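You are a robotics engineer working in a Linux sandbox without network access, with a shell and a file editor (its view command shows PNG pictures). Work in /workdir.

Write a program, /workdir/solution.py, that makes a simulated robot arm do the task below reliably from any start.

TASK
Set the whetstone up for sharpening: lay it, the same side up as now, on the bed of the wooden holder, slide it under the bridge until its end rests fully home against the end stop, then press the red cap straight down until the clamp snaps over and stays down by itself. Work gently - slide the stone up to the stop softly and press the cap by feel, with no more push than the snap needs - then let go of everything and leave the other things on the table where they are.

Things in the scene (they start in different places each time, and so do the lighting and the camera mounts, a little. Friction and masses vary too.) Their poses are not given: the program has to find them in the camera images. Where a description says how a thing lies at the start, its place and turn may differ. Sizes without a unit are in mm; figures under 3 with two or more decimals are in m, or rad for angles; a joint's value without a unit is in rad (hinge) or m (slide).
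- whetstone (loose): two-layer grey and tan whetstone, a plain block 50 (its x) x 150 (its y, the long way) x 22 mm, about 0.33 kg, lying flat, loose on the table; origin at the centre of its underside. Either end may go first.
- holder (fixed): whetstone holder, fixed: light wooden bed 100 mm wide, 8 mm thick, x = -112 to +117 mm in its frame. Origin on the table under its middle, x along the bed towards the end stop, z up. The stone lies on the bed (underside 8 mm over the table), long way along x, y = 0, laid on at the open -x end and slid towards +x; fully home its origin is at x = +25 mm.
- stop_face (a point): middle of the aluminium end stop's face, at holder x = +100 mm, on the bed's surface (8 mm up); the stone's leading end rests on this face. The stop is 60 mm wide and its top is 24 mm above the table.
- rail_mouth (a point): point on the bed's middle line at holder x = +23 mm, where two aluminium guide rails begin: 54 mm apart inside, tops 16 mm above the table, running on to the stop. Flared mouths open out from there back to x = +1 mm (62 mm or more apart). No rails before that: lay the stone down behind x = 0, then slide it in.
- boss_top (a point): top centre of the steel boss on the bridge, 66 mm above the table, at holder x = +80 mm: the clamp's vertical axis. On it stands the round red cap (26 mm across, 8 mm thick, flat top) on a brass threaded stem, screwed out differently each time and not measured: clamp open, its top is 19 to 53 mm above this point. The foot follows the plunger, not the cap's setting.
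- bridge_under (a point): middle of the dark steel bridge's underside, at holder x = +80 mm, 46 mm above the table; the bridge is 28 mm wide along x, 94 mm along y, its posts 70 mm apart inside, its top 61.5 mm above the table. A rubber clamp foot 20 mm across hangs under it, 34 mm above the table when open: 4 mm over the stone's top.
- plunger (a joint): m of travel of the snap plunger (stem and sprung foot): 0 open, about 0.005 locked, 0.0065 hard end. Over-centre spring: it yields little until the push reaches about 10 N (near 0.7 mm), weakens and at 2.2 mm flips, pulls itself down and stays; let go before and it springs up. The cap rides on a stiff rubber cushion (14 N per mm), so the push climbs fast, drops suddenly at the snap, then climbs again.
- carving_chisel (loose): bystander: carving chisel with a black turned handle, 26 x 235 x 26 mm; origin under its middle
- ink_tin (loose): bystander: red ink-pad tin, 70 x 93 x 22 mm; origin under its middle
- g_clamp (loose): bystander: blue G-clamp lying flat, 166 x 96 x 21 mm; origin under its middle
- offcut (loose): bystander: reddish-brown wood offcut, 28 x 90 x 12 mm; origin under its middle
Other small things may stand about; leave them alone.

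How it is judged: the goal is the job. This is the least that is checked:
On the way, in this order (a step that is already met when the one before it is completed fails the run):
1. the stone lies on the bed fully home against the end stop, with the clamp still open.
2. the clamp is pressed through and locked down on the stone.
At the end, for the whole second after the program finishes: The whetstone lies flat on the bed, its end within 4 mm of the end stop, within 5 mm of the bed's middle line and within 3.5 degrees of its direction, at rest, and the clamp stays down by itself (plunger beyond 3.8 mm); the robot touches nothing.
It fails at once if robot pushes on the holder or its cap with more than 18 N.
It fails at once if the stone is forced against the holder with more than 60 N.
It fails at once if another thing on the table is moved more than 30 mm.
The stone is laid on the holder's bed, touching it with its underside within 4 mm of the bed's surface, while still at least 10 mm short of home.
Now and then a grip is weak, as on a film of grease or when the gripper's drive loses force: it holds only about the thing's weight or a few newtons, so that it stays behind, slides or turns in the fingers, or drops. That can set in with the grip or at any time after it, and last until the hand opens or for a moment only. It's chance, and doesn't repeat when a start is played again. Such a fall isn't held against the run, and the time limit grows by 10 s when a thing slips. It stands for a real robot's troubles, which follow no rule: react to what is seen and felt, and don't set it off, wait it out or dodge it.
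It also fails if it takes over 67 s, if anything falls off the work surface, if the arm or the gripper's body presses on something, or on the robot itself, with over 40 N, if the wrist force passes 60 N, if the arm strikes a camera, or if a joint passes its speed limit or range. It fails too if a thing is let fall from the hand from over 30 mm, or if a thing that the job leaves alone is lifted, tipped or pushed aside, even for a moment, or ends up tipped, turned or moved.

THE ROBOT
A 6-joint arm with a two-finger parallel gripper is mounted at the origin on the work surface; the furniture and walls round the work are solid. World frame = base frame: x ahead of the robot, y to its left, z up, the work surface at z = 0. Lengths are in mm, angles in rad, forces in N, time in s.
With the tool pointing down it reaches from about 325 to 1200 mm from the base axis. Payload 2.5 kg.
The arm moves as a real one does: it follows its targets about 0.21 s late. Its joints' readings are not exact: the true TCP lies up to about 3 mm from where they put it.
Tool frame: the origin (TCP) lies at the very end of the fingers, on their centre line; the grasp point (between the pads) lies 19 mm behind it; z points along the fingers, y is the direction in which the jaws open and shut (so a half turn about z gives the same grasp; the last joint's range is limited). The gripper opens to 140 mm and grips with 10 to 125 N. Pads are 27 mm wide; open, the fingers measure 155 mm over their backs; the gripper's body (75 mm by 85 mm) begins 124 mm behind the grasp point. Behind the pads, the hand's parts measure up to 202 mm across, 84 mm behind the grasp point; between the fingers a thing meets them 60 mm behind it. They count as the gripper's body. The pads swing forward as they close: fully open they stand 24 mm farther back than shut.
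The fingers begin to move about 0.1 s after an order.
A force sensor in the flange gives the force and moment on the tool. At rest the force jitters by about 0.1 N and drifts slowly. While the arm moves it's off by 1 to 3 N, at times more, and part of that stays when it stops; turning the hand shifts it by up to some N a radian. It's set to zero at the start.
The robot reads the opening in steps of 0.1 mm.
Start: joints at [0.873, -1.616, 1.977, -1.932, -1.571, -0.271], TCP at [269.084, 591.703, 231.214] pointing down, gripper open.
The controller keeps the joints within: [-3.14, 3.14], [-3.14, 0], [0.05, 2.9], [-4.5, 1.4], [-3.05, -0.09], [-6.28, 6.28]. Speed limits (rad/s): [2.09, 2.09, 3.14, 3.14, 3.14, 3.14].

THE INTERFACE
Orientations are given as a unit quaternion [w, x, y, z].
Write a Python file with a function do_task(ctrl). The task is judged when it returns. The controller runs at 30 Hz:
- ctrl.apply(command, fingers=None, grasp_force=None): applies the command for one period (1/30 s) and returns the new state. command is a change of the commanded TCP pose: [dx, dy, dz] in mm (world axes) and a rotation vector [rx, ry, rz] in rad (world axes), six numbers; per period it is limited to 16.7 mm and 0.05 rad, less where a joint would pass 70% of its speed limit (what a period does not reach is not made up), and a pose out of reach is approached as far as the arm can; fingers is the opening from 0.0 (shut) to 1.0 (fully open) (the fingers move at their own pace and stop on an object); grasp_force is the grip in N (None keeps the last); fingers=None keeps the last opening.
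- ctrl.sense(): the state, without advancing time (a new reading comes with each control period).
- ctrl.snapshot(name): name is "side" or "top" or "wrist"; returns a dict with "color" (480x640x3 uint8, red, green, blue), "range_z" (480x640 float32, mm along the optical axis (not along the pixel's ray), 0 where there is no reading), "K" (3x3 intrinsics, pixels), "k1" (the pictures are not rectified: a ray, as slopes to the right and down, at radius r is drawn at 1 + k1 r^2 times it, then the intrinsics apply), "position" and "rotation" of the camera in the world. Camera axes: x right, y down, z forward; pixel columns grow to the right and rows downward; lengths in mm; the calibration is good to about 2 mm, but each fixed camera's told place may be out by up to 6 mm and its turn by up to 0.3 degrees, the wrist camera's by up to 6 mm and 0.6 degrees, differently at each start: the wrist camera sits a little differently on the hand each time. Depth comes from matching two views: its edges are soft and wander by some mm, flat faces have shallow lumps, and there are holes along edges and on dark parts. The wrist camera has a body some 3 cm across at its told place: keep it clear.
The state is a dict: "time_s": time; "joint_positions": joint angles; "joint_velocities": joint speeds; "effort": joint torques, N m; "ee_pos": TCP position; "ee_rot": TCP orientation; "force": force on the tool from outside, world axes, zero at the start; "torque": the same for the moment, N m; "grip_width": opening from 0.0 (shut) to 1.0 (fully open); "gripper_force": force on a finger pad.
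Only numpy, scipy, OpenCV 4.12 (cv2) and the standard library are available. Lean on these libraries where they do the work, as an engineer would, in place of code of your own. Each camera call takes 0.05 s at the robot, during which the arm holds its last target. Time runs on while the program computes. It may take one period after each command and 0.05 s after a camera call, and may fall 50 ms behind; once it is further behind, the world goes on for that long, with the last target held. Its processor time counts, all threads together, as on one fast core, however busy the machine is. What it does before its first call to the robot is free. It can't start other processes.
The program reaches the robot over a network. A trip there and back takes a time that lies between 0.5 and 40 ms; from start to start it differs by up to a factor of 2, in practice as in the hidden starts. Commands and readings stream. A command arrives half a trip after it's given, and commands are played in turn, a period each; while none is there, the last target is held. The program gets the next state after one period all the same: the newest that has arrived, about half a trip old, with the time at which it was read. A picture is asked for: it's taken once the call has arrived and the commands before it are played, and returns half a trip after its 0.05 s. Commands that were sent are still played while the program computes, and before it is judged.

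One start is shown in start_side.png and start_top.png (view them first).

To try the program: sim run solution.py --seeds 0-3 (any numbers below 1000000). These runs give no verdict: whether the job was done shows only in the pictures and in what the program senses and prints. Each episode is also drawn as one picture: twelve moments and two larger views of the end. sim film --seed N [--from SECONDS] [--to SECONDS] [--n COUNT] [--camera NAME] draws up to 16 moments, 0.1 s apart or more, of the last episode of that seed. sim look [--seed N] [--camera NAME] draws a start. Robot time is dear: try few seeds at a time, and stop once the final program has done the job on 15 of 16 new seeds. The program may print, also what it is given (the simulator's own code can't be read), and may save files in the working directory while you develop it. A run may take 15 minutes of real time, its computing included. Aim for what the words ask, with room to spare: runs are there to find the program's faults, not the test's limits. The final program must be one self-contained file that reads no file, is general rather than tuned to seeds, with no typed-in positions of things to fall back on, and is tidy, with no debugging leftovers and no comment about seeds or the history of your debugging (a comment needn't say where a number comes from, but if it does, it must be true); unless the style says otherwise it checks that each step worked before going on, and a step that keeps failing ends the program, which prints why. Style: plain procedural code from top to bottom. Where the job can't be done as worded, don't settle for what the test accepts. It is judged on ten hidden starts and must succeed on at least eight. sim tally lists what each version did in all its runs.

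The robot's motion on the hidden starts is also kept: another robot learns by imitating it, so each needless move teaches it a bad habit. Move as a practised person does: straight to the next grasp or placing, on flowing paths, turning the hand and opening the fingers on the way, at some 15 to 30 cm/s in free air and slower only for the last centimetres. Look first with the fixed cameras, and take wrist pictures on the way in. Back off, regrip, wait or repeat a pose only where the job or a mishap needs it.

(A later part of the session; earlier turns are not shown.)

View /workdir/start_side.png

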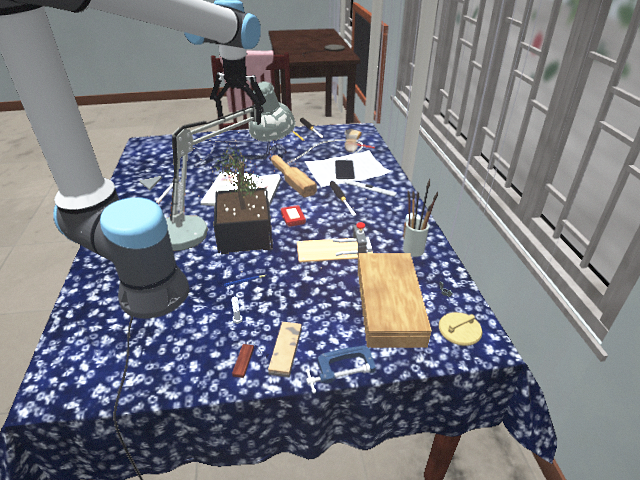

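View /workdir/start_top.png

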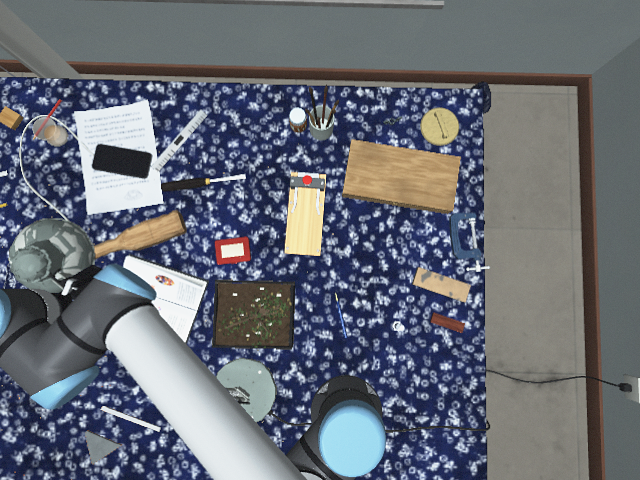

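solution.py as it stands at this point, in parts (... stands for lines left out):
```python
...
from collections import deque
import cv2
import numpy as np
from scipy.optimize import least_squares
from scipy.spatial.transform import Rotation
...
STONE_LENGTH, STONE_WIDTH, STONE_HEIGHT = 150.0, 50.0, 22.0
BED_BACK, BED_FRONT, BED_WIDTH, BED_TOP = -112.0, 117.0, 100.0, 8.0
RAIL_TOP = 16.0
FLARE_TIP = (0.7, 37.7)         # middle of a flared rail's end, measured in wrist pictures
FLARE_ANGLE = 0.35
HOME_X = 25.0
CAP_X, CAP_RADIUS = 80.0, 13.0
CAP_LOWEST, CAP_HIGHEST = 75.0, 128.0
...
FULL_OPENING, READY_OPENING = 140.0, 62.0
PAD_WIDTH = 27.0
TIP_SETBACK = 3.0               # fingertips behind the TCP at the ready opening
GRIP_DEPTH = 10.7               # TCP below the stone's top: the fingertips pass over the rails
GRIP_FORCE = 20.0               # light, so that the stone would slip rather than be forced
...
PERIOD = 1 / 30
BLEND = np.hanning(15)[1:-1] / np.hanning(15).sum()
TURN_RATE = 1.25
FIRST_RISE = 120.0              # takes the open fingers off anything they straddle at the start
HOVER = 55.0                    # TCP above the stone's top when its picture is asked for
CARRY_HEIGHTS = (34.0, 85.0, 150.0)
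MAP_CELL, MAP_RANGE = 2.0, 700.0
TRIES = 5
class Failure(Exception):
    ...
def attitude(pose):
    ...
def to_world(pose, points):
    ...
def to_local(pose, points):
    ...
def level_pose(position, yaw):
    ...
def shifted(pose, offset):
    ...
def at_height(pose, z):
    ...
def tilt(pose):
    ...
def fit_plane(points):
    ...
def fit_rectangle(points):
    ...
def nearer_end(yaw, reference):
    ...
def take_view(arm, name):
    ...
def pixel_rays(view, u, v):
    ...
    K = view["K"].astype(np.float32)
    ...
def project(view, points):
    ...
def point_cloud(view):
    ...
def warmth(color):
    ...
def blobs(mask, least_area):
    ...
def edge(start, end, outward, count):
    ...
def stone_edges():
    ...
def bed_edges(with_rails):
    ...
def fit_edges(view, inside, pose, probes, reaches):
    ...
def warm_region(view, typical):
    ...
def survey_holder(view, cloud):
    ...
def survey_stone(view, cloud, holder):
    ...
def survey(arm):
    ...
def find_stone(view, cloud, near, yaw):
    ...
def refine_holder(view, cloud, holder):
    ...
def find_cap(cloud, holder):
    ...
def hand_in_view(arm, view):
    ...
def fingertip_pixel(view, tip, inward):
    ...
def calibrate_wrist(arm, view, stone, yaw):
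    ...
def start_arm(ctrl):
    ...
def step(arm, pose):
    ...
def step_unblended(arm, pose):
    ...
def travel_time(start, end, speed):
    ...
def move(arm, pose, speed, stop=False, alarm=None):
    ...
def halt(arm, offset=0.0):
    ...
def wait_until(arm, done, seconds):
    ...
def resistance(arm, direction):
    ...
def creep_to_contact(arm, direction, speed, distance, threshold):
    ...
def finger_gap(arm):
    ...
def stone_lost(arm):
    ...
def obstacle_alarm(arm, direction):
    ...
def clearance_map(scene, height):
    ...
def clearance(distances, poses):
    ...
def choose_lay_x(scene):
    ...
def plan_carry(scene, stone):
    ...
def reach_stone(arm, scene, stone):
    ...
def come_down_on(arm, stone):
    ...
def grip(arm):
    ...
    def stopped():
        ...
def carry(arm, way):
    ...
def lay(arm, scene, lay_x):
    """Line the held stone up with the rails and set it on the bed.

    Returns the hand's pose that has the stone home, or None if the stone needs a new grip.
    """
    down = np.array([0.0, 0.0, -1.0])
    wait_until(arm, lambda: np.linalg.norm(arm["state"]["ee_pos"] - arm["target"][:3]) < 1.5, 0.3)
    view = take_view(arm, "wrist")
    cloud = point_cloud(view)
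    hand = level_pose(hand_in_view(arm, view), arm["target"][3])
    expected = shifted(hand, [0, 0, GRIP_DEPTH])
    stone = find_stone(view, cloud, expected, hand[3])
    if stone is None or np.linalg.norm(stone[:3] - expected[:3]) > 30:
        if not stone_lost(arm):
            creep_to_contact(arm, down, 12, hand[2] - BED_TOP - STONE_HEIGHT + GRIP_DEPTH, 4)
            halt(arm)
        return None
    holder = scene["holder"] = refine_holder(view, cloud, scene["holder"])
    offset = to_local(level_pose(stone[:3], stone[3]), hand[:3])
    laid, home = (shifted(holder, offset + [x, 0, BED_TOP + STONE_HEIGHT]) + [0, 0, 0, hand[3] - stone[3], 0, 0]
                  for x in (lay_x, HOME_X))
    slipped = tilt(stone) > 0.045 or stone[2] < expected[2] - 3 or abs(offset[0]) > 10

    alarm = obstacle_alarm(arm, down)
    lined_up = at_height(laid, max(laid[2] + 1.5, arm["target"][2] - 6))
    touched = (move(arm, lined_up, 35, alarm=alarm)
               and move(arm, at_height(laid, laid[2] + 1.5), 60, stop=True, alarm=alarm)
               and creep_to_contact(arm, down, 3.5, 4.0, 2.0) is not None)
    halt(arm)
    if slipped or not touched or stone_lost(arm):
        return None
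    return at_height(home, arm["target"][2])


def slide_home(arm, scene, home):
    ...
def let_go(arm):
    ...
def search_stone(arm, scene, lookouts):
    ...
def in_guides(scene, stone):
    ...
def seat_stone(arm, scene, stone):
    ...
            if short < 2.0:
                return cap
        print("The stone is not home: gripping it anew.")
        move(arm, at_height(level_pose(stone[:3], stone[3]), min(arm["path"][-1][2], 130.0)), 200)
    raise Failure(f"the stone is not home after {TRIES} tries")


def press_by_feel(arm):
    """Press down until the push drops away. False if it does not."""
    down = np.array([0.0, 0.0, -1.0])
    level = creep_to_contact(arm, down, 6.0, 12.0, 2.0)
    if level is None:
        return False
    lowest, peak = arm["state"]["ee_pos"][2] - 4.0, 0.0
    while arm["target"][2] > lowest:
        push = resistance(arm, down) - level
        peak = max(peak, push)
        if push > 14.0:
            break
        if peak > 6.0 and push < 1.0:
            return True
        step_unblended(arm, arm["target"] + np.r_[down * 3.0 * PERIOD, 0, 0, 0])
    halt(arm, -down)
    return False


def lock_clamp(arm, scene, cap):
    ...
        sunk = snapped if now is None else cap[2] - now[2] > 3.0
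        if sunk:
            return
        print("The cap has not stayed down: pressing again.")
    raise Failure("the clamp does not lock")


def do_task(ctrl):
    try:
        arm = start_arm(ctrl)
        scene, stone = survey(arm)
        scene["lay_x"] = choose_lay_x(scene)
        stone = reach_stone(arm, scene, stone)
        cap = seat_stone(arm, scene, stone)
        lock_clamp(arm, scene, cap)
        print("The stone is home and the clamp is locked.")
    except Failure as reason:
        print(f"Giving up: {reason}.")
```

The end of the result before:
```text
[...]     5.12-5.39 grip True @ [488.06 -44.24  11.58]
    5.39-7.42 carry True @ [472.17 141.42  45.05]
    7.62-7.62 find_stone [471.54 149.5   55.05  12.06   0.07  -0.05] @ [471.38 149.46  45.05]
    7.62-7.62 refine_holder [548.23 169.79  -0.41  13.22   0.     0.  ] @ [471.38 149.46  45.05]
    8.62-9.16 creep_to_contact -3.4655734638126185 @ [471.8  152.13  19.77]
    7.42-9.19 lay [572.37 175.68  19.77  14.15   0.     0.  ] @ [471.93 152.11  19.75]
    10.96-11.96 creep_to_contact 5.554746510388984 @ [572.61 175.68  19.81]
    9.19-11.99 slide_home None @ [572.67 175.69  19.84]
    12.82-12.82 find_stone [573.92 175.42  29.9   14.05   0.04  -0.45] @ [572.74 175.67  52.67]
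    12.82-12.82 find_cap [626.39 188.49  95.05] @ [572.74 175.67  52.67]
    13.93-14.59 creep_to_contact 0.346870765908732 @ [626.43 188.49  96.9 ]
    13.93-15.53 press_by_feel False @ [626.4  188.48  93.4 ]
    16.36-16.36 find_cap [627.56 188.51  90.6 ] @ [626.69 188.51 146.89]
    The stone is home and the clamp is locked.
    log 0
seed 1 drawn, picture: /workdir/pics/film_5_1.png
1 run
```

```bash
cd /workdir; cat > lg.py <<'E'
import pickle,sys,numpy as np
np.set_printoptions(suppress=True,linewidth=200,precision=2,threshold=100000)
D=pickle.load(open(f'd/run_{sys.argv[1]}.pk','rb')); L=D['L']
for r in sys.argv[2:]:
    a,b,n=map(float,r.split(':')); print(L[(L[:,0]>a)&(L[:,0]<b)][::int(n)][:,[0,1,2,3,4,5,6,7,8,9,13,14]])
E
python3 lg.py 0 3.4:8.6:4 8.6:12.3:2 14.3:15.9:1
```

View /workdir/pics/film_5_1.png

```text
[[  3.42 474.92 -13.73 164.73 464.58  19.4  209.13  -4.79   3.89   0.38  61.96   0.  ]
 [  3.56 480.23 -29.34 139.36 471.57  -1.19 181.57  -6.4    3.06  -0.43  61.96   0.  ]
 [  3.69 481.96 -34.46 118.63 477.49 -19.12 155.16  -6.21   2.66  -0.86  61.96   0.  ]
 [  3.89 482.04 -34.68 100.08 481.47 -32.11 121.72  -5.76   3.19  -0.66  61.96   0.  ]
 [  4.03 482.61 -35.62  81.88 482.01 -34.09 107.34  -6.84   3.87   0.32  61.96   0.  ]
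 [  4.16 484.91 -39.41  64.72 482.58 -35.16  91.91  -5.73   4.14   0.74  61.96   0.  ]
 [  4.29 487.22 -43.2   49.85 484.05 -37.63  75.1   -5.69   4.35   0.38  61.96   0.  ]
 [  4.42 487.78 -44.14  37.47 486.09 -41.07  59.24  -5.66   2.96   0.65  61.96   0.  ]
 [  4.56 487.79 -44.15  25.86 487.32 -43.22  45.44  -5.36   4.     0.44  61.96   0.  ]
 [  4.69 487.79 -44.15  15.95 487.76 -43.95  33.16  -5.41   3.35  -0.2   61.96   0.  ]
 [  4.83 487.79 -44.15  11.68 487.78 -44.11  22.28  -5.48   4.31  -0.23  61.96   0.  ]
 [  4.96 487.79 -44.15  11.3  487.69 -44.11  15.16  -6.32   3.52  -0.21  61.96   0.  ]
 [  5.09 487.79 -44.15  11.3  487.71 -44.13  12.33  -5.94   3.91   0.37  61.96   0.  ]
 [  5.22 487.79 -44.15  11.3  487.76 -44.14  11.56  -5.7    4.06   0.51  61.96   0.  ]
 [  5.36 487.79 -44.15  11.3  488.08 -44.24  11.59  -6.24   5.57   6.45  48.86  20.62]
 [  5.49 487.79 -44.15  11.7  488.1  -44.24  11.59  -6.7    5.65   7.21  48.86  20.7 ]
 [  5.62 487.79 -44.15  16.25 487.91 -44.19  11.67  -5.44   4.11  -2.72  48.86  20.12]
 [  5.76 487.79 -44.15  26.78 487.38 -43.96  13.84  -5.97   4.23  -4.33  48.86  20.2 ]
 [  5.89 487.67 -42.65  38.17 487.4  -43.95  21.07  -6.09   4.1   -4.69  48.86  20.2 ]
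 [  6.03 486.86 -32.9   44.35 487.51 -43.16  31.3   -5.62   3.14  -3.92  48.86  20.2 ]
 [  6.16 485.35 -14.8   45.3  487.24 -37.5   39.73  -5.11   2.85  -3.58  48.86  20.21]
 [  6.29 483.67   5.34  45.3  486.16 -24.17  43.59  -5.35   2.61  -3.46  48.86  20.21]
 [  6.42 481.95  26.04  45.3  484.61  -6.1   44.68  -4.78   3.25  -3.11  48.86  20.21]
 [  6.56 480.22  46.83  45.3  482.98  13.78  44.97  -5.79   2.42  -3.37  48.86  20.21]
 [  6.69 478.49  67.63  45.3  481.27  34.3   45.05  -6.33   0.57  -2.52  48.86  20.22]
 [  6.83 476.76  88.42  45.3  479.56  55.03  45.06  -5.74   1.14  -4.38  48.86  20.22]
 [  6.96 475.03 109.22  45.3  477.81  75.79  45.05  -6.2    1.23  -3.37  48.86  20.22]
 [  7.09 473.32 129.8   45.3  476.07  96.56  45.06  -4.66   0.37  -3.62  48.86  20.22]
 [  7.22 472.02 145.46  45.3  474.34 117.16  45.06  -4.23  -0.79  -4.62  48.86  20.22]
 [  7.36 471.59 150.6   45.3  472.79 135.07  45.07  -4.84   0.    -3.05  48.86  20.21]
 [  7.49 471.57 150.81  45.3  471.76 145.64  45.06  -3.29  -0.    -3.25  48.86  20.21]
 [  7.62 471.57 150.81  45.3  471.38 149.46  45.05  -3.1   -0.17  -3.92  48.86  20.22]
 [  7.83 471.6  150.88  44.99 471.28 150.65  45.07  -2.87  -0.36  -3.19  48.86  20.21]
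 [  7.96 471.77 151.3   42.96 471.29 150.82  44.88  -2.93  -0.99  -3.68  48.86  20.21]
 [  8.09 472.01 151.89  38.45 471.42 151.11  43.69  -3.14  -0.75  -2.89  48.86  20.21]
 [  8.22 472.1  152.1   31.98 471.66 151.57  40.56  -3.41  -0.54  -3.07  48.86  20.21]
 [  8.36 472.11 152.11  25.29 471.77 151.94  35.26  -3.17  -0.89  -3.43  48.86  20.21]
 [  8.49 472.11 152.11  21.64 471.8  152.06  29.    -2.67  -0.27  -3.79  48.86  20.21]]
[[  8.62 472.11 152.11  21.08 471.74 152.11  24.04  -2.77  -0.49  -3.7   48.86  20.21]
 [  8.69 472.11 152.11  20.85 471.72 152.12  22.59  -3.25  -0.64  -3.81  48.86  20.21]
 [  8.76 472.11 152.11  20.62 471.71 152.11  21.72  -2.96  -0.41  -3.33  48.86  20.21]
 [  8.82 472.11 152.11  20.38 471.74 152.12  21.18  -3.23  -0.62  -3.31  48.86  20.21]
 [  8.89 472.11 152.11  20.15 471.76 152.14  20.81  -3.04  -0.83  -3.33  48.86  20.21]
 [  8.96 472.11 152.11  19.92 471.78 152.13  20.51  -3.48  -0.32  -3.47  48.86  20.21]
 [  9.03 472.11 152.11  19.68 471.78 152.12  20.23  -3.05  -0.51  -3.5   48.86  20.21]
 [  9.09 472.11 152.11  19.45 471.8  152.12  20.    -3.2   -0.55  -3.48  48.86  20.21]
 [  9.16 472.11 152.11  19.22 471.8  152.13  19.77  -4.9   -0.45   2.32  48.86  20.65]
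 [  9.22 471.82 152.13  19.77 472.02 152.1   19.72  -5.94  -0.2    6.55  48.86  20.99]
 [  9.29 472.18 152.21  19.77 472.14 152.09  19.73  -6.03   0.27   5.97  48.86  20.95]
 [  9.36 473.52 152.53  19.77 472.1  152.12  19.77  -3.27  -0.62   1.35  48.86  20.59]
 [  9.43 476.39 153.2   19.77 472.17 152.14  19.76  -5.88  -1.12   3.72  48.86  20.79]
 [  9.49 480.78 154.23  19.77 472.78 152.3   19.76  -5.9   -0.89   3.54  48.86  20.79]
 [  9.56 486.17 155.49  19.77 474.37 152.7   19.77  -5.53  -0.9    3.75  48.86  20.76]
 [  9.62 491.88 156.83  19.77 477.15 153.36  19.7   -5.49  -1.35   2.5   48.86  20.65]
 [  9.69 497.62 158.17  19.77 481.04 154.29  19.73  -4.41  -0.71   1.02  48.86  20.56]
 [  9.76 503.36 159.51  19.77 485.77 155.39  19.76  -4.8   -0.99   0.52  48.86  20.51]
 [  9.82 509.1  160.86  19.77 490.97 156.6   19.74  -4.29  -0.72   0.15  48.86  20.48]
 [  9.89 514.84 162.2   19.77 496.44 157.88  19.75  -4.19  -1.06  -0.17  48.86  20.48]
 [  9.96 520.58 163.54  19.77 502.05 159.18  19.75  -4.68  -0.97  -0.26  48.86  20.48]
 [ 10.03 526.31 164.89  19.77 507.71 160.49  19.76  -4.33  -0.91  -0.06  48.86  20.48]
 [ 10.09 532.05 166.23  19.77 513.42 161.83  19.75  -3.88  -0.7    0.05  48.86  20.48]
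 [ 10.16 537.79 167.57  19.77 519.14 163.17  19.76  -4.55  -1.19   0.61  48.86  20.5 ]
 [ 10.22 543.53 168.92  19.77 524.88 164.52  19.76  -4.37  -1.02   0.45  48.86  20.52]
 [ 10.29 549.25 170.25  19.77 530.63 165.85  19.76  -3.62  -1.28   0.62  48.86  20.53]
 [ 10.36 554.73 171.54  19.77 536.36 167.19  19.77  -4.23  -0.91   0.76  48.86  20.54]
 [ 10.43 559.48 172.65  19.77 542.11 168.54  19.77  -4.59  -0.74   1.02  48.86  20.55]
 [ 10.49 563.1  173.5   19.77 547.69 169.83  19.78  -4.14  -0.96   0.47  48.86  20.55]
 [ 10.56 565.61 174.09  19.77 552.89 171.07  19.78  -4.39  -1.2    0.08  48.86  20.55]
 [ 10.62 567.35 174.5   19.77 557.47 172.12  19.86  -4.17  -1.22   1.7   48.86  20.69]
 [ 10.69 568.68 174.81  19.77 561.15 172.96  19.84  -4.98  -1.35   2.67  48.86  20.72]
 [ 10.76 569.65 175.03  19.77 564.   173.62  19.85  -5.51  -0.9    2.83  48.86  20.75]
 [ 10.82 570.19 175.16  19.77 566.15 174.12  19.85  -5.51  -0.59   3.43  48.86  20.77]
 [ 10.89 570.4  175.21  19.77 567.75 174.51  19.85  -5.18  -0.74   3.43  48.86  20.78]
 [ 10.96 570.43 175.22  19.77 568.86 174.79  19.84  -5.1   -0.62   3.91  48.86  20.79]
 [ 11.03 570.62 175.26  19.77 569.59 174.95  19.84  -5.2   -0.86   3.74  48.86  20.79]
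 [ 11.09 570.82 175.31  19.77 570.02 175.05  19.85  -5.54  -1.25   3.75  48.86  20.8 ]
 [ 11.16 571.01 175.35  19.77 570.31 175.12  19.84  -5.35  -0.93   3.37  48.86  20.8 ]
 [ 11.22 571.21 175.4   19.77 570.53 175.2   19.84  -5.61  -1.24   3.69  48.86  20.8 ]
 [ 11.29 571.4  175.45  19.77 570.74 175.21  19.85  -5.16  -1.32   3.82  48.86  20.8 ]
 [ 11.36 571.6  175.49  19.77 570.95 175.29  19.85  -5.37  -1.06   4.02  48.86  20.8 ]
 [ 11.43 571.79 175.54  19.77 571.16 175.33  19.85  -5.21  -0.96   3.63  48.86  20.8 ]
 [ 11.49 571.98 175.58  19.77 571.38 175.37  19.86  -5.42  -1.22   3.59  48.86  20.8 ]
 [ 11.56 572.18 175.63  19.77 571.56 175.42  19.85  -5.35  -1.21   3.79  48.86  20.8 ]
 [ 11.62 572.37 175.68  19.77 571.73 175.46  19.85  -5.54  -1.25   3.55  48.86  20.8 ]
 [ 11.69 572.57 175.72  19.77 571.94 175.52  19.85  -5.63  -1.22   3.64  48.86  20.8 ]
 [ 11.76 572.76 175.77  19.77 572.13 175.57  19.84  -5.34  -1.11   3.8   48.86  20.8 ]
 [ 11.82 572.96 175.81  19.77 572.3  175.61  19.84  -5.47  -1.37   3.63  48.86  20.8 ]
 [ 11.89 573.15 175.86  19.77 572.53 175.65  19.85  -5.27  -1.29   3.78  48.86  20.81]
 [ 11.96 573.35 175.9   19.77 572.61 175.68  19.81  -9.    -1.93   7.79  48.86  21.12]
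 [ 12.03 572.61 175.68  19.81 572.68 175.69  19.82 -11.68  -2.65  10.78  48.86  21.38]
 [ 12.09 572.61 175.68  19.81 572.67 175.67  19.8  -10.82  -2.36   9.98  48.86  21.3 ]
 [ 12.16 572.61 175.68  19.81 572.71 175.71  19.78  -2.94  -0.51   0.18  58.82   0.  ]
 [ 12.22 572.61 175.68  19.99 572.74 175.68  19.8   -3.05  -0.92   0.17  61.96   0.  ]
 [ 12.29 572.61 175.68  21.13 572.69 175.69  19.81  -2.96  -0.64   0.13  61.96   0.  ]]
[[ 14.32 626.39 188.49  97.15 626.38 188.48  98.46  -3.17  -0.3    0.42   0.     0.  ]
 [ 14.36 626.39 188.49  96.95 626.36 188.49  98.24  -3.5   -0.49   0.43   0.     0.  ]
 [ 14.39 626.39 188.49  96.75 626.38 188.48  98.03  -3.11  -0.49   0.15   0.     0.  ]
 [ 14.43 626.39 188.49  96.55 626.37 188.49  97.85  -2.95  -0.55   0.02   0.     0.  ]
 [ 14.46 626.39 188.49  96.35 626.4  188.49  97.66  -3.36  -0.26  -0.19   0.     0.  ]
 [ 14.49 626.39 188.49  96.15 626.39 188.49  97.44  -3.17  -0.43   0.49   0.     0.  ]
 [ 14.53 626.39 188.49  95.95 626.39 188.48  97.25  -3.51  -0.27   0.04   0.     0.  ]
 [ 14.56 626.39 188.49  95.75 626.41 188.47  97.06  -3.3   -0.22   1.01   0.     0.51]
 [ 14.59 626.39 188.49  95.55 626.43 188.49  96.9   -3.9   -0.49   2.68   0.     1.28]
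 [ 14.62 626.39 188.49  95.45 626.47 188.48  96.74  -4.66  -0.6    3.65   0.     1.75]
 [ 14.66 626.39 188.49  95.35 626.5  188.47  96.61  -5.03  -0.64   4.05   0.     2.  ]
 [ 14.69 626.39 188.49  95.25 626.48 188.47  96.41  -5.14  -0.99   4.36   0.     2.19]
 [ 14.72 626.39 188.49  95.15 626.51 188.48  96.26  -5.36  -0.76   4.85   0.     2.3 ]
 [ 14.76 626.39 188.49  95.05 626.51 188.47  96.09  -5.24  -0.4    4.77   0.     2.34]
 [ 14.79 626.39 188.49  94.95 626.52 188.48  95.96  -5.13  -1.05   4.83   0.     2.3 ]
 [ 14.82 626.39 188.49  94.85 626.49 188.51  95.8   -5.19  -1.15   4.85   0.     2.2 ]
 [ 14.86 626.39 188.49  94.75 626.5  188.49  95.69  -4.94  -0.75   4.34  -0.     2.02]
 [ 14.89 626.39 188.49  94.65 626.49 188.46  95.55  -4.71  -0.71   3.45  -0.     1.77]
 [ 14.93 626.39 188.49  94.55 626.47 188.48  95.4   -4.64  -0.88   3.25  -0.     1.43]
 [ 14.96 626.39 188.49  94.45 626.46 188.48  95.29  -4.17  -0.56   2.01  -0.     0.99]
 [ 14.99 626.39 188.49  94.35 626.44 188.48  95.13  -3.71  -0.26   1.17  -0.     0.42]
 [ 15.03 626.39 188.49  94.25 626.41 188.48  94.98  -3.06  -0.84   0.15  -0.     0.  ]
 [ 15.06 626.39 188.49  94.15 626.4  188.5   94.84  -2.84  -0.39   0.03  -0.     0.  ]
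 [ 15.09 626.39 188.49  94.05 626.39 188.48  94.71  -3.16  -0.72   0.48  -0.     0.  ]
 [ 15.12 626.39 188.49  93.95 626.38 188.49  94.61  -3.23  -0.66   0.47  -0.     0.  ]
 [ 15.16 626.39 188.49  93.85 626.4  188.5   94.51  -3.15  -0.46   0.4   -0.     0.  ]
 [ 15.19 626.39 188.49  93.75 626.37 188.49  94.39  -3.3   -0.71   0.14  -0.     0.  ]
 [ 15.22 626.39 188.49  93.65 626.4  188.49  94.31  -3.13  -0.53   0.22  -0.     0.  ]
 [ 15.26 626.39 188.49  93.55 626.4  188.5   94.21  -3.01  -0.51  -0.05  -0.     0.  ]
 [ 15.29 626.39 188.49  93.45 626.38 188.49  94.1   -3.03  -0.65   0.24  -0.     0.  ]
 [ 15.32 626.39 188.49  93.35 626.38 188.47  93.99  -2.97  -0.61   0.13  -0.     0.  ]
 [ 15.36 626.39 188.49  93.25 626.4  188.49  93.91  -3.11  -0.58   0.14  -0.     0.  ]
 [ 15.39 626.39 188.49  93.15 626.39 188.49  93.8   -3.22  -0.67   0.25  -0.     0.  ]
 [ 15.43 626.39 188.49  93.05 626.39 188.49  93.71  -2.85  -0.76   0.37  -0.     0.  ]
 [ 15.46 626.39 188.49  92.95 626.41 188.49  93.61  -3.05  -0.75   0.35  -0.     0.  ]
 [ 15.49 626.39 188.49  92.85 626.38 188.48  93.49  -2.98  -0.68   0.15  -0.     0.  ]
 [ 15.53 626.38 188.48  94.49 626.4  188.48  93.4   -3.15  -0.5    0.13  -0.     0.  ]
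 [ 15.56 626.38 188.48  94.52 626.41 188.49  93.32  -3.2   -0.81   0.24  -0.     0.  ]
 [ 15.59 626.38 188.48  94.68 626.39 188.48  93.24  -3.08  -0.67  -0.2   -0.     0.  ]
 [ 15.62 626.38 188.48  95.09 626.34 188.49  93.32  -3.05  -0.68  -0.36  -0.     0.  ]
 [ 15.66 626.38 188.48  95.92 626.36 188.49  93.55  -3.12  -0.47   0.02  -0.     0.  ]
 [ 15.69 626.38 188.48  97.28 626.34 188.47  93.77  -2.89  -0.58  -0.13  -0.     0.  ]
 [ 15.72 626.38 188.48  99.28 626.32 188.47  94.05  -3.09  -0.79  -0.15  -0.     0.  ]
 [ 15.76 626.38 188.48 101.94 626.35 188.47  94.45  -3.19  -0.26  -0.48  -0.     0.  ]
 [ 15.79 626.38 188.48 105.24 626.32 188.46  94.98  -3.    -0.49  -0.52  -0.     0.  ]
 [ 15.82 626.39 188.48 109.07 626.26 188.47  95.75  -3.17  -0.15  -0.99  -0.     0.  ]
 [ 15.86 626.39 188.49 113.31 626.25 188.46  96.92  -3.67  -0.42  -0.82  -0.     0.  ]
 [ 15.89 626.39 188.49 117.81 626.2  188.45  98.49  -3.29  -0.49  -1.42  -0.     0.  ]]
```

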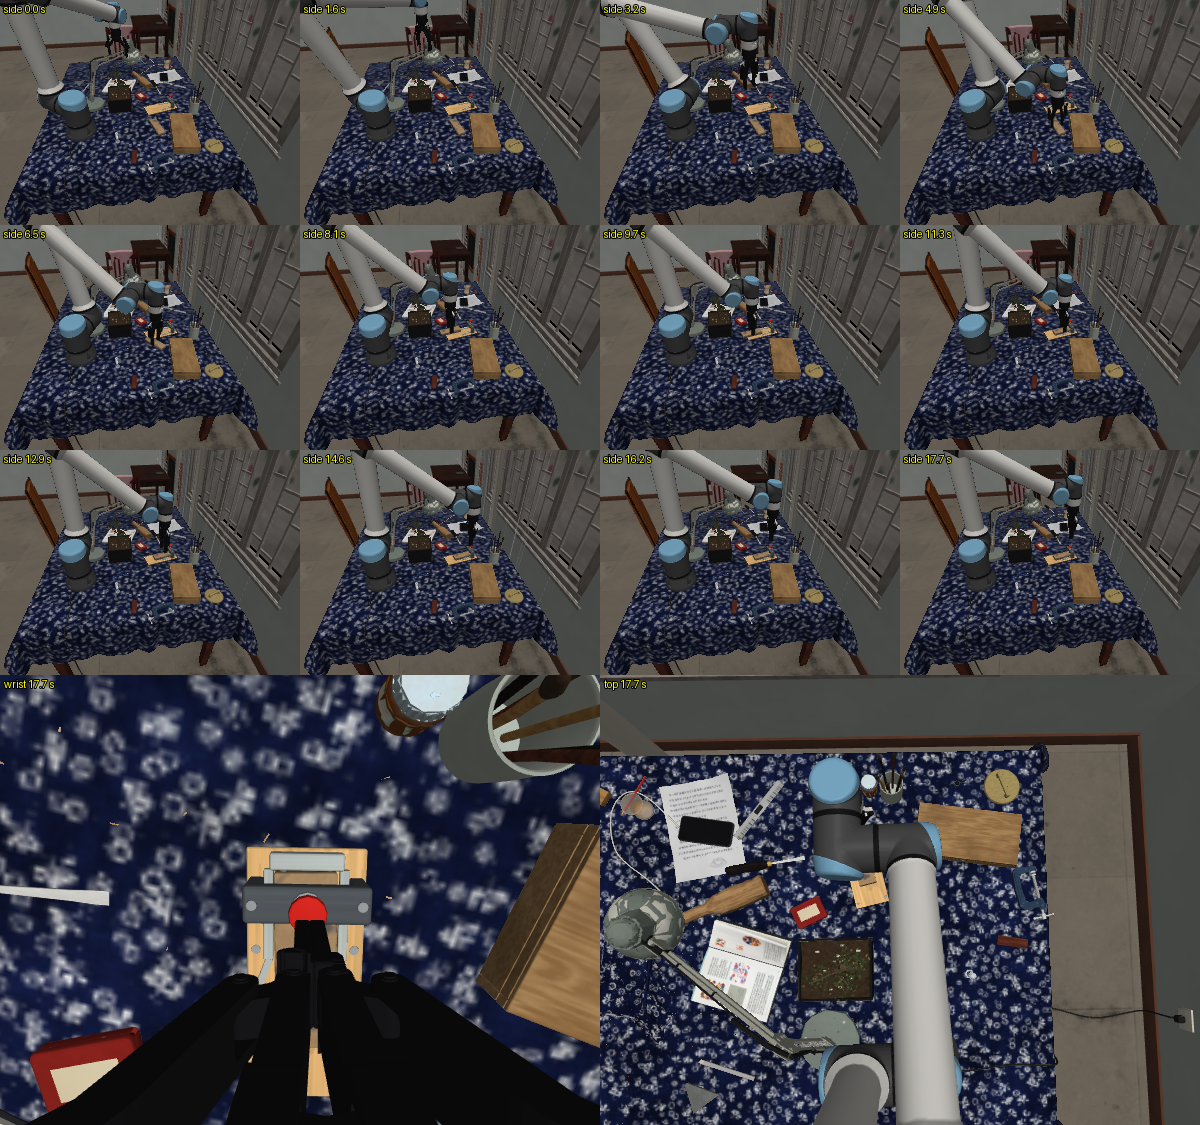

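```bash
cd /workdir; python3 - <<'E'
s=open('solution.py').read()
a=s.index('def press_by_feel'); b=s.index('def do_task')
s=s[:a]+'''def press_by_feel(arm, floor):
    """Press down, not below the floor, until the push drops away.

    Returns whether it did, and a floor for another try that stays short of a cap already locked.
    """
    level = creep_to_contact(arm, DOWN, 6.0, arm["target"][2] - floor, 2.0)
    if level is None:
        return False, floor
    floor, peak = arm["state"]["ee_pos"][2] - 3.7, 0.0
    while arm["target"][2] > floor:
        push = resistance(arm, DOWN) - level
        peak = max(peak, push)
        if push > PRESS_LIMIT:
            break
        if peak > 3.0 and push < 0.2 * peak:
            return True, floor
        step_unblended(arm, arm["target"] + np.r_[DOWN * 2.5 * PERIOD, 0, 0, 0])
    halt(arm, -DOWN)
    return False, floor


def lock_clamp(arm, scene, cap):
    """Press the cap with shut fingertips, rise, and see that it has stayed down."""
    rising = arm["path"][-1]
    on_cap, floor = level_pose(cap, rising[3]), cap[2] - 7.0
    move(arm, at_height(rising, max(rising[2], cap[2] + 14)), 130)
    arm["opening"] = 0.0
    move(arm, shifted(on_cap, [0, 0, 14]), 150)
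    for _ in range(3):
        move(arm, shifted(on_cap, [0, 0, 5]), 50, stop=True)
        snapped, floor = press_by_feel(arm, floor)
        move(arm, shifted(on_cap, [0, 0, 60]), 150, stop=True)
        now = find_cap(point_cloud(take_view(arm, "wrist")), scene["holder"])
        if snapped if now is None else cap[2] - now[2] > 3.0:
            return
        print("The cap has not stayed down: pressing again.")
    raise Failure("the clamp does not lock")


'''+s[b:]
s=s.replace('''    down = np.array([0.0, 0.0, -1.0])
''','').replace('arm, down','arm, DOWN').replace('TRIES = 5\n','TRIES = 5\nDOWN = np.array([0.0, 0.0, -1.0])\nPRESS_LIMIT = 13.5\n')
open('solution.py','w').write(s)
E
cat solution.py wrap.py > dbg.py; for s in 12 11 24; do sim run dbg.py --seeds $s; done
```

```text
seed 12: ran (17.1 s)
  peaks (forces smoothed over 0.04 s; joint_speed as a share of its limit): {'wrist_N': 12.22, 'joint_speed': 0.33}
  printed:
    0.00-0.00 survey_holder [477.24 143.53   0.    -9.5    0.     0.  ] 112.333626 @ [269.07 591.71 231.21]
    0.00-0.00 survey . [463.66 -62.75  22.   -96.09   0.     0.  ] @ [269.07 591.71 231.21]
    Something stands behind the bed: laying the stone with its end at x = 20.
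    3.86-3.86 find_stone [468.16 -72.29  28.2  -96.42  -0.17   0.55] @ [462.1  -55.63 137.43]
    3.86-3.86 calibrate_wrist [465.52 -68.36  22.   -96.42   0.     0.  ] @ [462.1  -55.63 137.43]
    3.86-3.86 plan_carry [465.52 -68.36  45.3  -96.42   0.     0.  ] [457.38 -25.29  45.3  -79.04   0.     0.  ] [424.85 146.99  45.3   -9.5    0.     0.  ] @ [462.1  -55.63 137.43]
    5.19-5.46 grip True @ [465.74 -68.48  11.54]
    5.46-7.49 carry True @ [426.76 136.66  45.11]
    7.72-7.72 find_stone [423.93 146.62  55.42 -10.12   0.08  -0.05] @ [424.84 145.92  45.11]
    7.72-7.72 refine_holder [478.3  138.35  -0.13  -9.53   0.     0.  ] @ [424.84 145.92  45.11]
    8.72-9.29 creep_to_contact -2.244741205985708 @ [424.77 146.96  19.71]
    7.49-9.32 lay [503.84 133.71  19.71  -8.92   0.     0.  ] @ [424.89 146.94  19.69]
    10.82-11.49 creep_to_contact 1.5620442237263248 @ [503.16 133.81  19.73]
    9.32-11.53 slide_home None @ [503.2  133.81  19.73]
    12.53-12.53 find_stone [504.28 133.1   30.08  -9.23  -0.04  -0.4 ] @ [503.43 133.78  73.29]
    12.53-12.53 find_cap [557.11 125.66 114.53] @ [503.43 133.78  73.29]
    13.59-14.43 creep_to_contact 0.5625799286379771 @ [557.18 125.63 115.88]
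    13.59-14.89 press_by_feel True 112.17655519896341 @ [557.17 125.68 114.  ]
    15.72-15.72 find_cap [557.41 125.21 109.62] @ [557.44 125.63 166.26]
    The stone is home and the clamp is locked.
    log 1
seed 12 drawn, picture: /workdir/pics/film_6_12.png
1 run
seed 11: stopped at 3.87 s: the arm or the gripper's body pressed on something with over 40 N (arm upper on bonsai_c2) (3.87 s)
  peaks (forces smoothed over 0.04 s; joint_speed as a share of its limit): {'wrist_N': 1.9, 'joint_speed': 0.35}
  printed:
    0.00-0.00 survey_holder [517.63 224.39   0.   -10.69   0.     0.  ] 89.41961 @ [269.08 591.73 231.23]
    0.00-0.00 survey . [ 469.04 -191.71   22.    -63.13    0.      0.  ] @ [269.08 591.73 231.23]
    log 2
seed 11 drawn, picture: /workdir/pics/film_7_11.png
1 run
seed 24: ran (17.3 s)
  peaks (forces smoothed over 0.04 s; joint_speed as a share of its limit): {'wrist_N': 15.47, 'joint_speed': 0.36}
  printed:
    0.00-0.00 survey_holder [481.01 260.67   0.     1.92   0.     0.  ] 98.25579 @ [269.08 591.7  231.21]
    0.00-0.00 survey . [417.13 -42.44  22.   -80.23   0.     0.  ] @ [269.08 591.7  231.21]
    Something stands behind the bed: laying the stone with its end at x = 12.
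    3.83-3.83 find_stone [429.53 -56.84  23.06 -80.55  -0.5    0.35] @ [416.31 -36.61 138.01]
    3.83-3.83 calibrate_wrist [422.16 -51.21  22.   -80.55   0.     0.  ] @ [416.31 -36.61 138.01]
    3.83-3.83 plan_carry [422.16 -51.21  45.3  -80.55   0.     0.  ] [467.73 145.95  45.3  -14.57   0.     0.  ] [423.07 249.79  45.3    1.92   0.     0.  ] @ [416.31 -36.61 138.01]
    5.16-5.42 grip True @ [422.35 -51.32  11.53]
    5.42-7.66 carry True @ [428.   238.12  45.04]
    7.89-7.89 find_stone [422.87 249.36  55.15   1.47   0.08   0.05] @ [423.3  248.55  45.06]
    7.89-7.89 refine_holder [487.66 254.86  -0.34   1.81   0.     0.  ] @ [423.3  248.55  45.06]
    8.89-9.43 creep_to_contact -3.2761085591230077 @ [424.7  252.18  19.7 ]
    7.66-9.46 lay [512.98 255.01  19.7    2.26   0.     0.  ] @ [424.77 252.2   19.65]
    11.06-11.79 creep_to_contact 1.734579058059873 @ [512.35 255.01  19.7 ]
    9.46-11.82 slide_home None @ [512.39 255.    19.69]
    12.72-12.72 find_stone [513.9  255.38  29.91   2.52   0.03  -0.17] @ [512.5  255.03  60.07]
    12.72-12.72 find_cap [567.81 256.89 103.76] @ [512.5  255.03  60.07]
    13.86-14.62 creep_to_contact 0.28564144789837853 @ [567.85 256.89 105.5 ]
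    13.86-15.09 press_by_feel True 101.80432606489826 @ [567.84 256.9  103.64]
    15.93-15.93 find_cap [567.74 257.33  99.2 ] @ [568.12 256.93 155.58]
    The stone is home and the clamp is locked.
    log 3
seed 24 drawn, picture: /workdir/pics/film_8_24.png
1 run
```

```bash
cd /workdir; sim film --seed 11 --from 2.6 --to 3.9 --n 6 --camera top; sim film --seed 11 --from 2.6 --to 3.9 --n 6 --camera side; python3 lg.py 2 2.5:4:2
```

View /workdir/pics/film_7_11.png

```text
picture: /workdir/pics/part_0_11.png
picture: /workdir/pics/part_1_11.png
[[   2.52  390.06  117.74  350.55  376.06  177.32  351.32   -1.51    1.56    1.06  140.04    0.  ]
 [   2.58  394.51  100.29  348.09  380.81  158.79  351.28   -1.37    0.85   -0.01  130.08    0.  ]
 [   2.65  398.64   84.13  342.87  385.52  140.42  350.9    -0.37    1.14    0.3   113.58    0.  ]
 [   2.72  402.43   69.27  334.87  390.11  122.51  349.6    -1.83    1.05    0.22   96.81    0.  ]
 [   2.78  406.01   55.25  325.07  394.49  105.34  346.62    0.01    0.57    2.06   80.17    0.  ]
 [   2.85  409.52   41.51  314.65  398.54   89.16  341.34   -1.15    1.      1.5    64.06    0.  ]
 [   2.92  413.02   27.79  304.2   402.42   73.88  334.27   -1.81    1.43    1.31   61.96    0.  ]
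 [   2.98  416.52   14.07  293.75  406.08   59.3   325.61   -1.29    2.27    0.95   61.96    0.  ]
 [   3.05  420.02    0.35  283.3   409.65   45.11  316.09   -0.97    1.6     0.9    61.96    0.  ]
 [   3.12  423.52  -13.36  272.85  413.18   31.17  306.09   -1.96    1.35    0.45   61.96    0.  ]
 [   3.18  427.02  -27.08  262.4   416.69   17.32  295.89   -2.05    1.67    0.03   61.96    0.  ]
 [   3.25  430.52  -40.8   251.95  420.19    3.53  285.54   -0.86    1.55   -0.07   61.96    0.  ]
 [   3.32  434.03  -54.52  241.5   423.69  -10.22  275.15   -0.97    1.96    0.4    61.96    0.  ]
 [   3.38  437.53  -68.24  231.05  427.2   -23.96  264.74   -1.66    2.77   -0.39   61.96    0.  ]
 [   3.45  441.03  -81.96  220.6   430.7   -37.69  254.31   -0.43    1.94    1.08   61.96    0.  ]
 [   3.52  444.53  -95.68  210.15  434.21  -51.44  243.89   -1.3     1.73    1.82   61.96    0.  ]
 [   3.58  448.03 -109.4   199.7   437.7   -65.17  233.46   -1.37    1.87    0.98   61.96    0.  ]
 [   3.65  451.53 -123.11  189.25  441.22  -78.93  223.07   -1.31    3.3     1.08   61.96    0.  ]
 [   3.72  455.04 -136.83  178.8   444.7   -92.64  212.63   -1.73    3.11   -0.04   61.96    0.  ]
 [   3.78  458.54 -150.55  168.35  448.16 -106.36  202.17   -1.01    2.66    0.27   61.96    0.  ]
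 [   3.85  461.97 -163.99  157.93  451.65 -120.09  191.73   -0.36    2.02    0.34   61.96    0.  ]]
```

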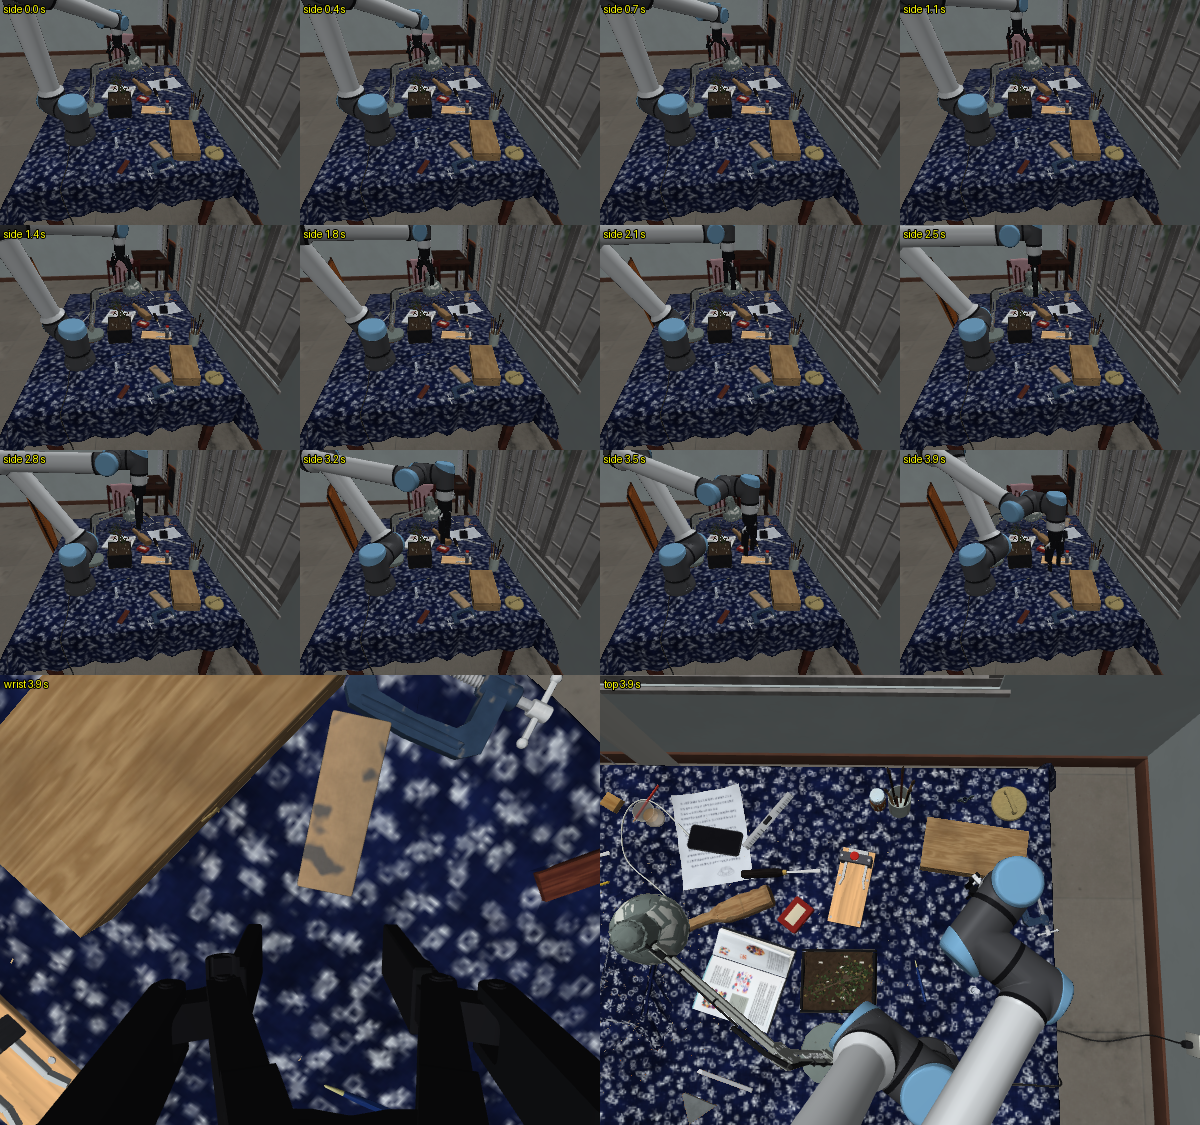

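```bash
cd /workdir; cat > a.py <<'E'
import pickle,numpy as np,solution as s,cv2
np.set_printoptions(suppress=True,linewidth=220,precision=0)
class C:
    def __init__(c,d): c.d=d
    def snapshot(c,n): return c.d[n]
qs=np.arange(0,-64,-2.); print(qs)
ims=[]
for k in range(4):
    D=pickle.load(open(f'd/run_{k}.pk','rb')); top=[x[2] for x in D['S'] if x[0]=='top'][0]
    arm={'ctrl':C({'top':top})}; sc,st=s.survey(arm)
    cal=[e[3] for e in D['E'] if e[0]=='calibrate_wrist']; sh=np.r_[cal[0][:2]-st[:2],0] if cal else np.zeros(3)
    P=s.to_world(sc['holder'],sc['obstacles'])+sh; P=P[(np.hypot(P[:,0],P[:,1])>130)&(np.hypot(P[:,0],P[:,1])<330)&(P[:,1]>0)&(P[:,0]>0)]
    o=[];w=[]
    for q in np.radians(qs):
        n=np.array([-np.sin(q),np.cos(q),0]); t=np.clip(P@n,46,206); d=np.linalg.norm(P-t[:,None]*n-[0,0,181],axis=1)-78; i=np.argsort(d); o.append(d[i[[0,5,20]]]); w.append(P[i[5]])
    print(k,sh,); print(np.array(o).T); print(w[7],w[15],w[18],w[22])
    im=np.zeros((660,660,3),np.uint8)
    for p in P[np.argsort(P[:,2])]: cv2.circle(im,(int(660-2*p[1]),int(660-2*p[0])),2,cv2.applyColorMap(np.uint8([[min(255,p[2]/300*255)]]),cv2.COLORMAP_TURBO)[0,0].tolist(),-1)
    cv2.circle(im,(660-330,660-246),156,(255,255,255)); ims.append(im)
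cv2.imwrite('o.png',np.vstack([np.hstack(ims[:2]),np.hstack(ims[2:])]))
E
python3 a.py
```

View /workdir/o.png

```text
[  0.  -2.  -4.  -6.  -8. -10. -12. -14. -16. -18. -20. -22. -24. -26. -28. -30. -32. -34. -36. -38. -40. -42. -44. -46. -48. -50. -52. -54. -56. -58. -60. -62.]
0 [ 6. -9.  0.]
[[-39. -39. -38. -35. -32. -28. -23. -17. -11.  -7.  -3.   1.   5.  10.  16.  14.   9.   4.   0.  -3.  -5.  -7.  -7.  -7.  -6.  -5.  -2.   1.   4.   8.  12.  15.]
 [  6.   2.  -1.  -4.  -5.  -6.  -6.  -4.  -3.  -0.   3.   7.  13.  18.  20.  16.  13.  10.   6.   4.   2.  -1.  -2.  -3.  -3.  -1.   1.   4.   6.   9.  12.  15.]
 [ 15.  11.   8.   6.   4.   3.   3.   3.   5.   7.  10.  13.  17.  22.  22.  19.  15.  12.  10.   8.   6.   5.   5.   4.   4.   4.   4.   6.   8.  10.  13.  17.]]
[ 50. 273. 175.] [187. 220. 168.] [178. 196. 127.] [195. 189. 144.]
1 [ 2. -6.  0.]
[[ -2.  -5.  -9. -13. -15. -17. -18. -18. -16. -14. -10.  -6.  -1.   4.  10.  12.   9.   7.   5.   1.  -1.  -2.  -3.  -3.  -4.  -4.  -3.  -2.   0.   3.   6.  10.]
 [  8.   4.   0.  -2.  -2.  -4.  -4.  -4.  -3.  -1.   3.   7.  11.  15.  18.  16.  13.  10.   8.   6.   3.   1.  -1.  -2.  -3.  -2.  -1.   1.   3.   6.   9.  13.]
 [ 19.  17.  15.  12.  10.   9.   9.  10.  11.  13.  16.  20.  24.  25.  23.  21.  17.  14.  10.   7.   5.   4.   2.   1.   1.   1.   2.   4.   6.   8.  11.  15.]]
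[ 62. 270. 159.] [ 57. 260. 177.] [171. 161. 111.] [174. 153. 111.]
2 [0. 0. 0.]
[[-58. -59. -57. -53. -48. -43. -37. -30. -23. -16.  -9.  -2.   5.  12.  18.  14.   9.   4.   0.  -3.  -6.  -8.  -8.  -8.  -7.  -5.  -4.  -2.  -0.   2.   5.   8.]
 [-15. -17. -18. -18. -18. -17. -15. -12.  -9.  -4.   1.   6.  11.  17.  19.  16.  12.   8.   5.   2.   0.  -0.  -2.  -3.  -4.  -4.  -3.  -1.   1.   3.   6.   9.]
 [ 10.   7.   6.   5.   4.   3.   4.   6.   9.  11.  15.  19.  23.  24.  22.  19.  15.  12.   9.   6.   3.   1.  -0.  -2.  -2.  -1.  -1.   1.   3.   5.   8.  12.]]
[ 24. 220. 238.] [185. 192. 138.] [190. 190. 141.] [171. 151. 110.]
3 [ 5. -9.  0.]
[[-28. -32. -34. -35. -35. -33. -30. -26. -21. -16. -10.  -4.   2.   8.  12.   8.   4.   1.  -1.  -3.  -7.  -9. -10. -11. -10.  -8.  -6.  -3.   0.   2.   4.   7.]
 [  9.   4.   1.  -2.  -4.  -6.  -6.  -5.  -4.  -2.   0.   4.   8.  12.  16.  14.  10.   5.   2.  -1.  -3.  -4.  -5.  -6.  -5.  -4.  -2.  -0.   1.   3.   6.   9.]
 [ 14.  10.   6.   4.   2.   1.   1.   1.   3.   6.   9.  13.  17.  21.  20.  17.  12.   9.   6.   3.   1.  -0.  -1.  -1.  -1.  -1.  -1.   0.   2.   4.   7.  10.]]
[ 56. 272. 171.] [174. 201. 127.] [181. 206. 147.] [189. 194. 148.]
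```

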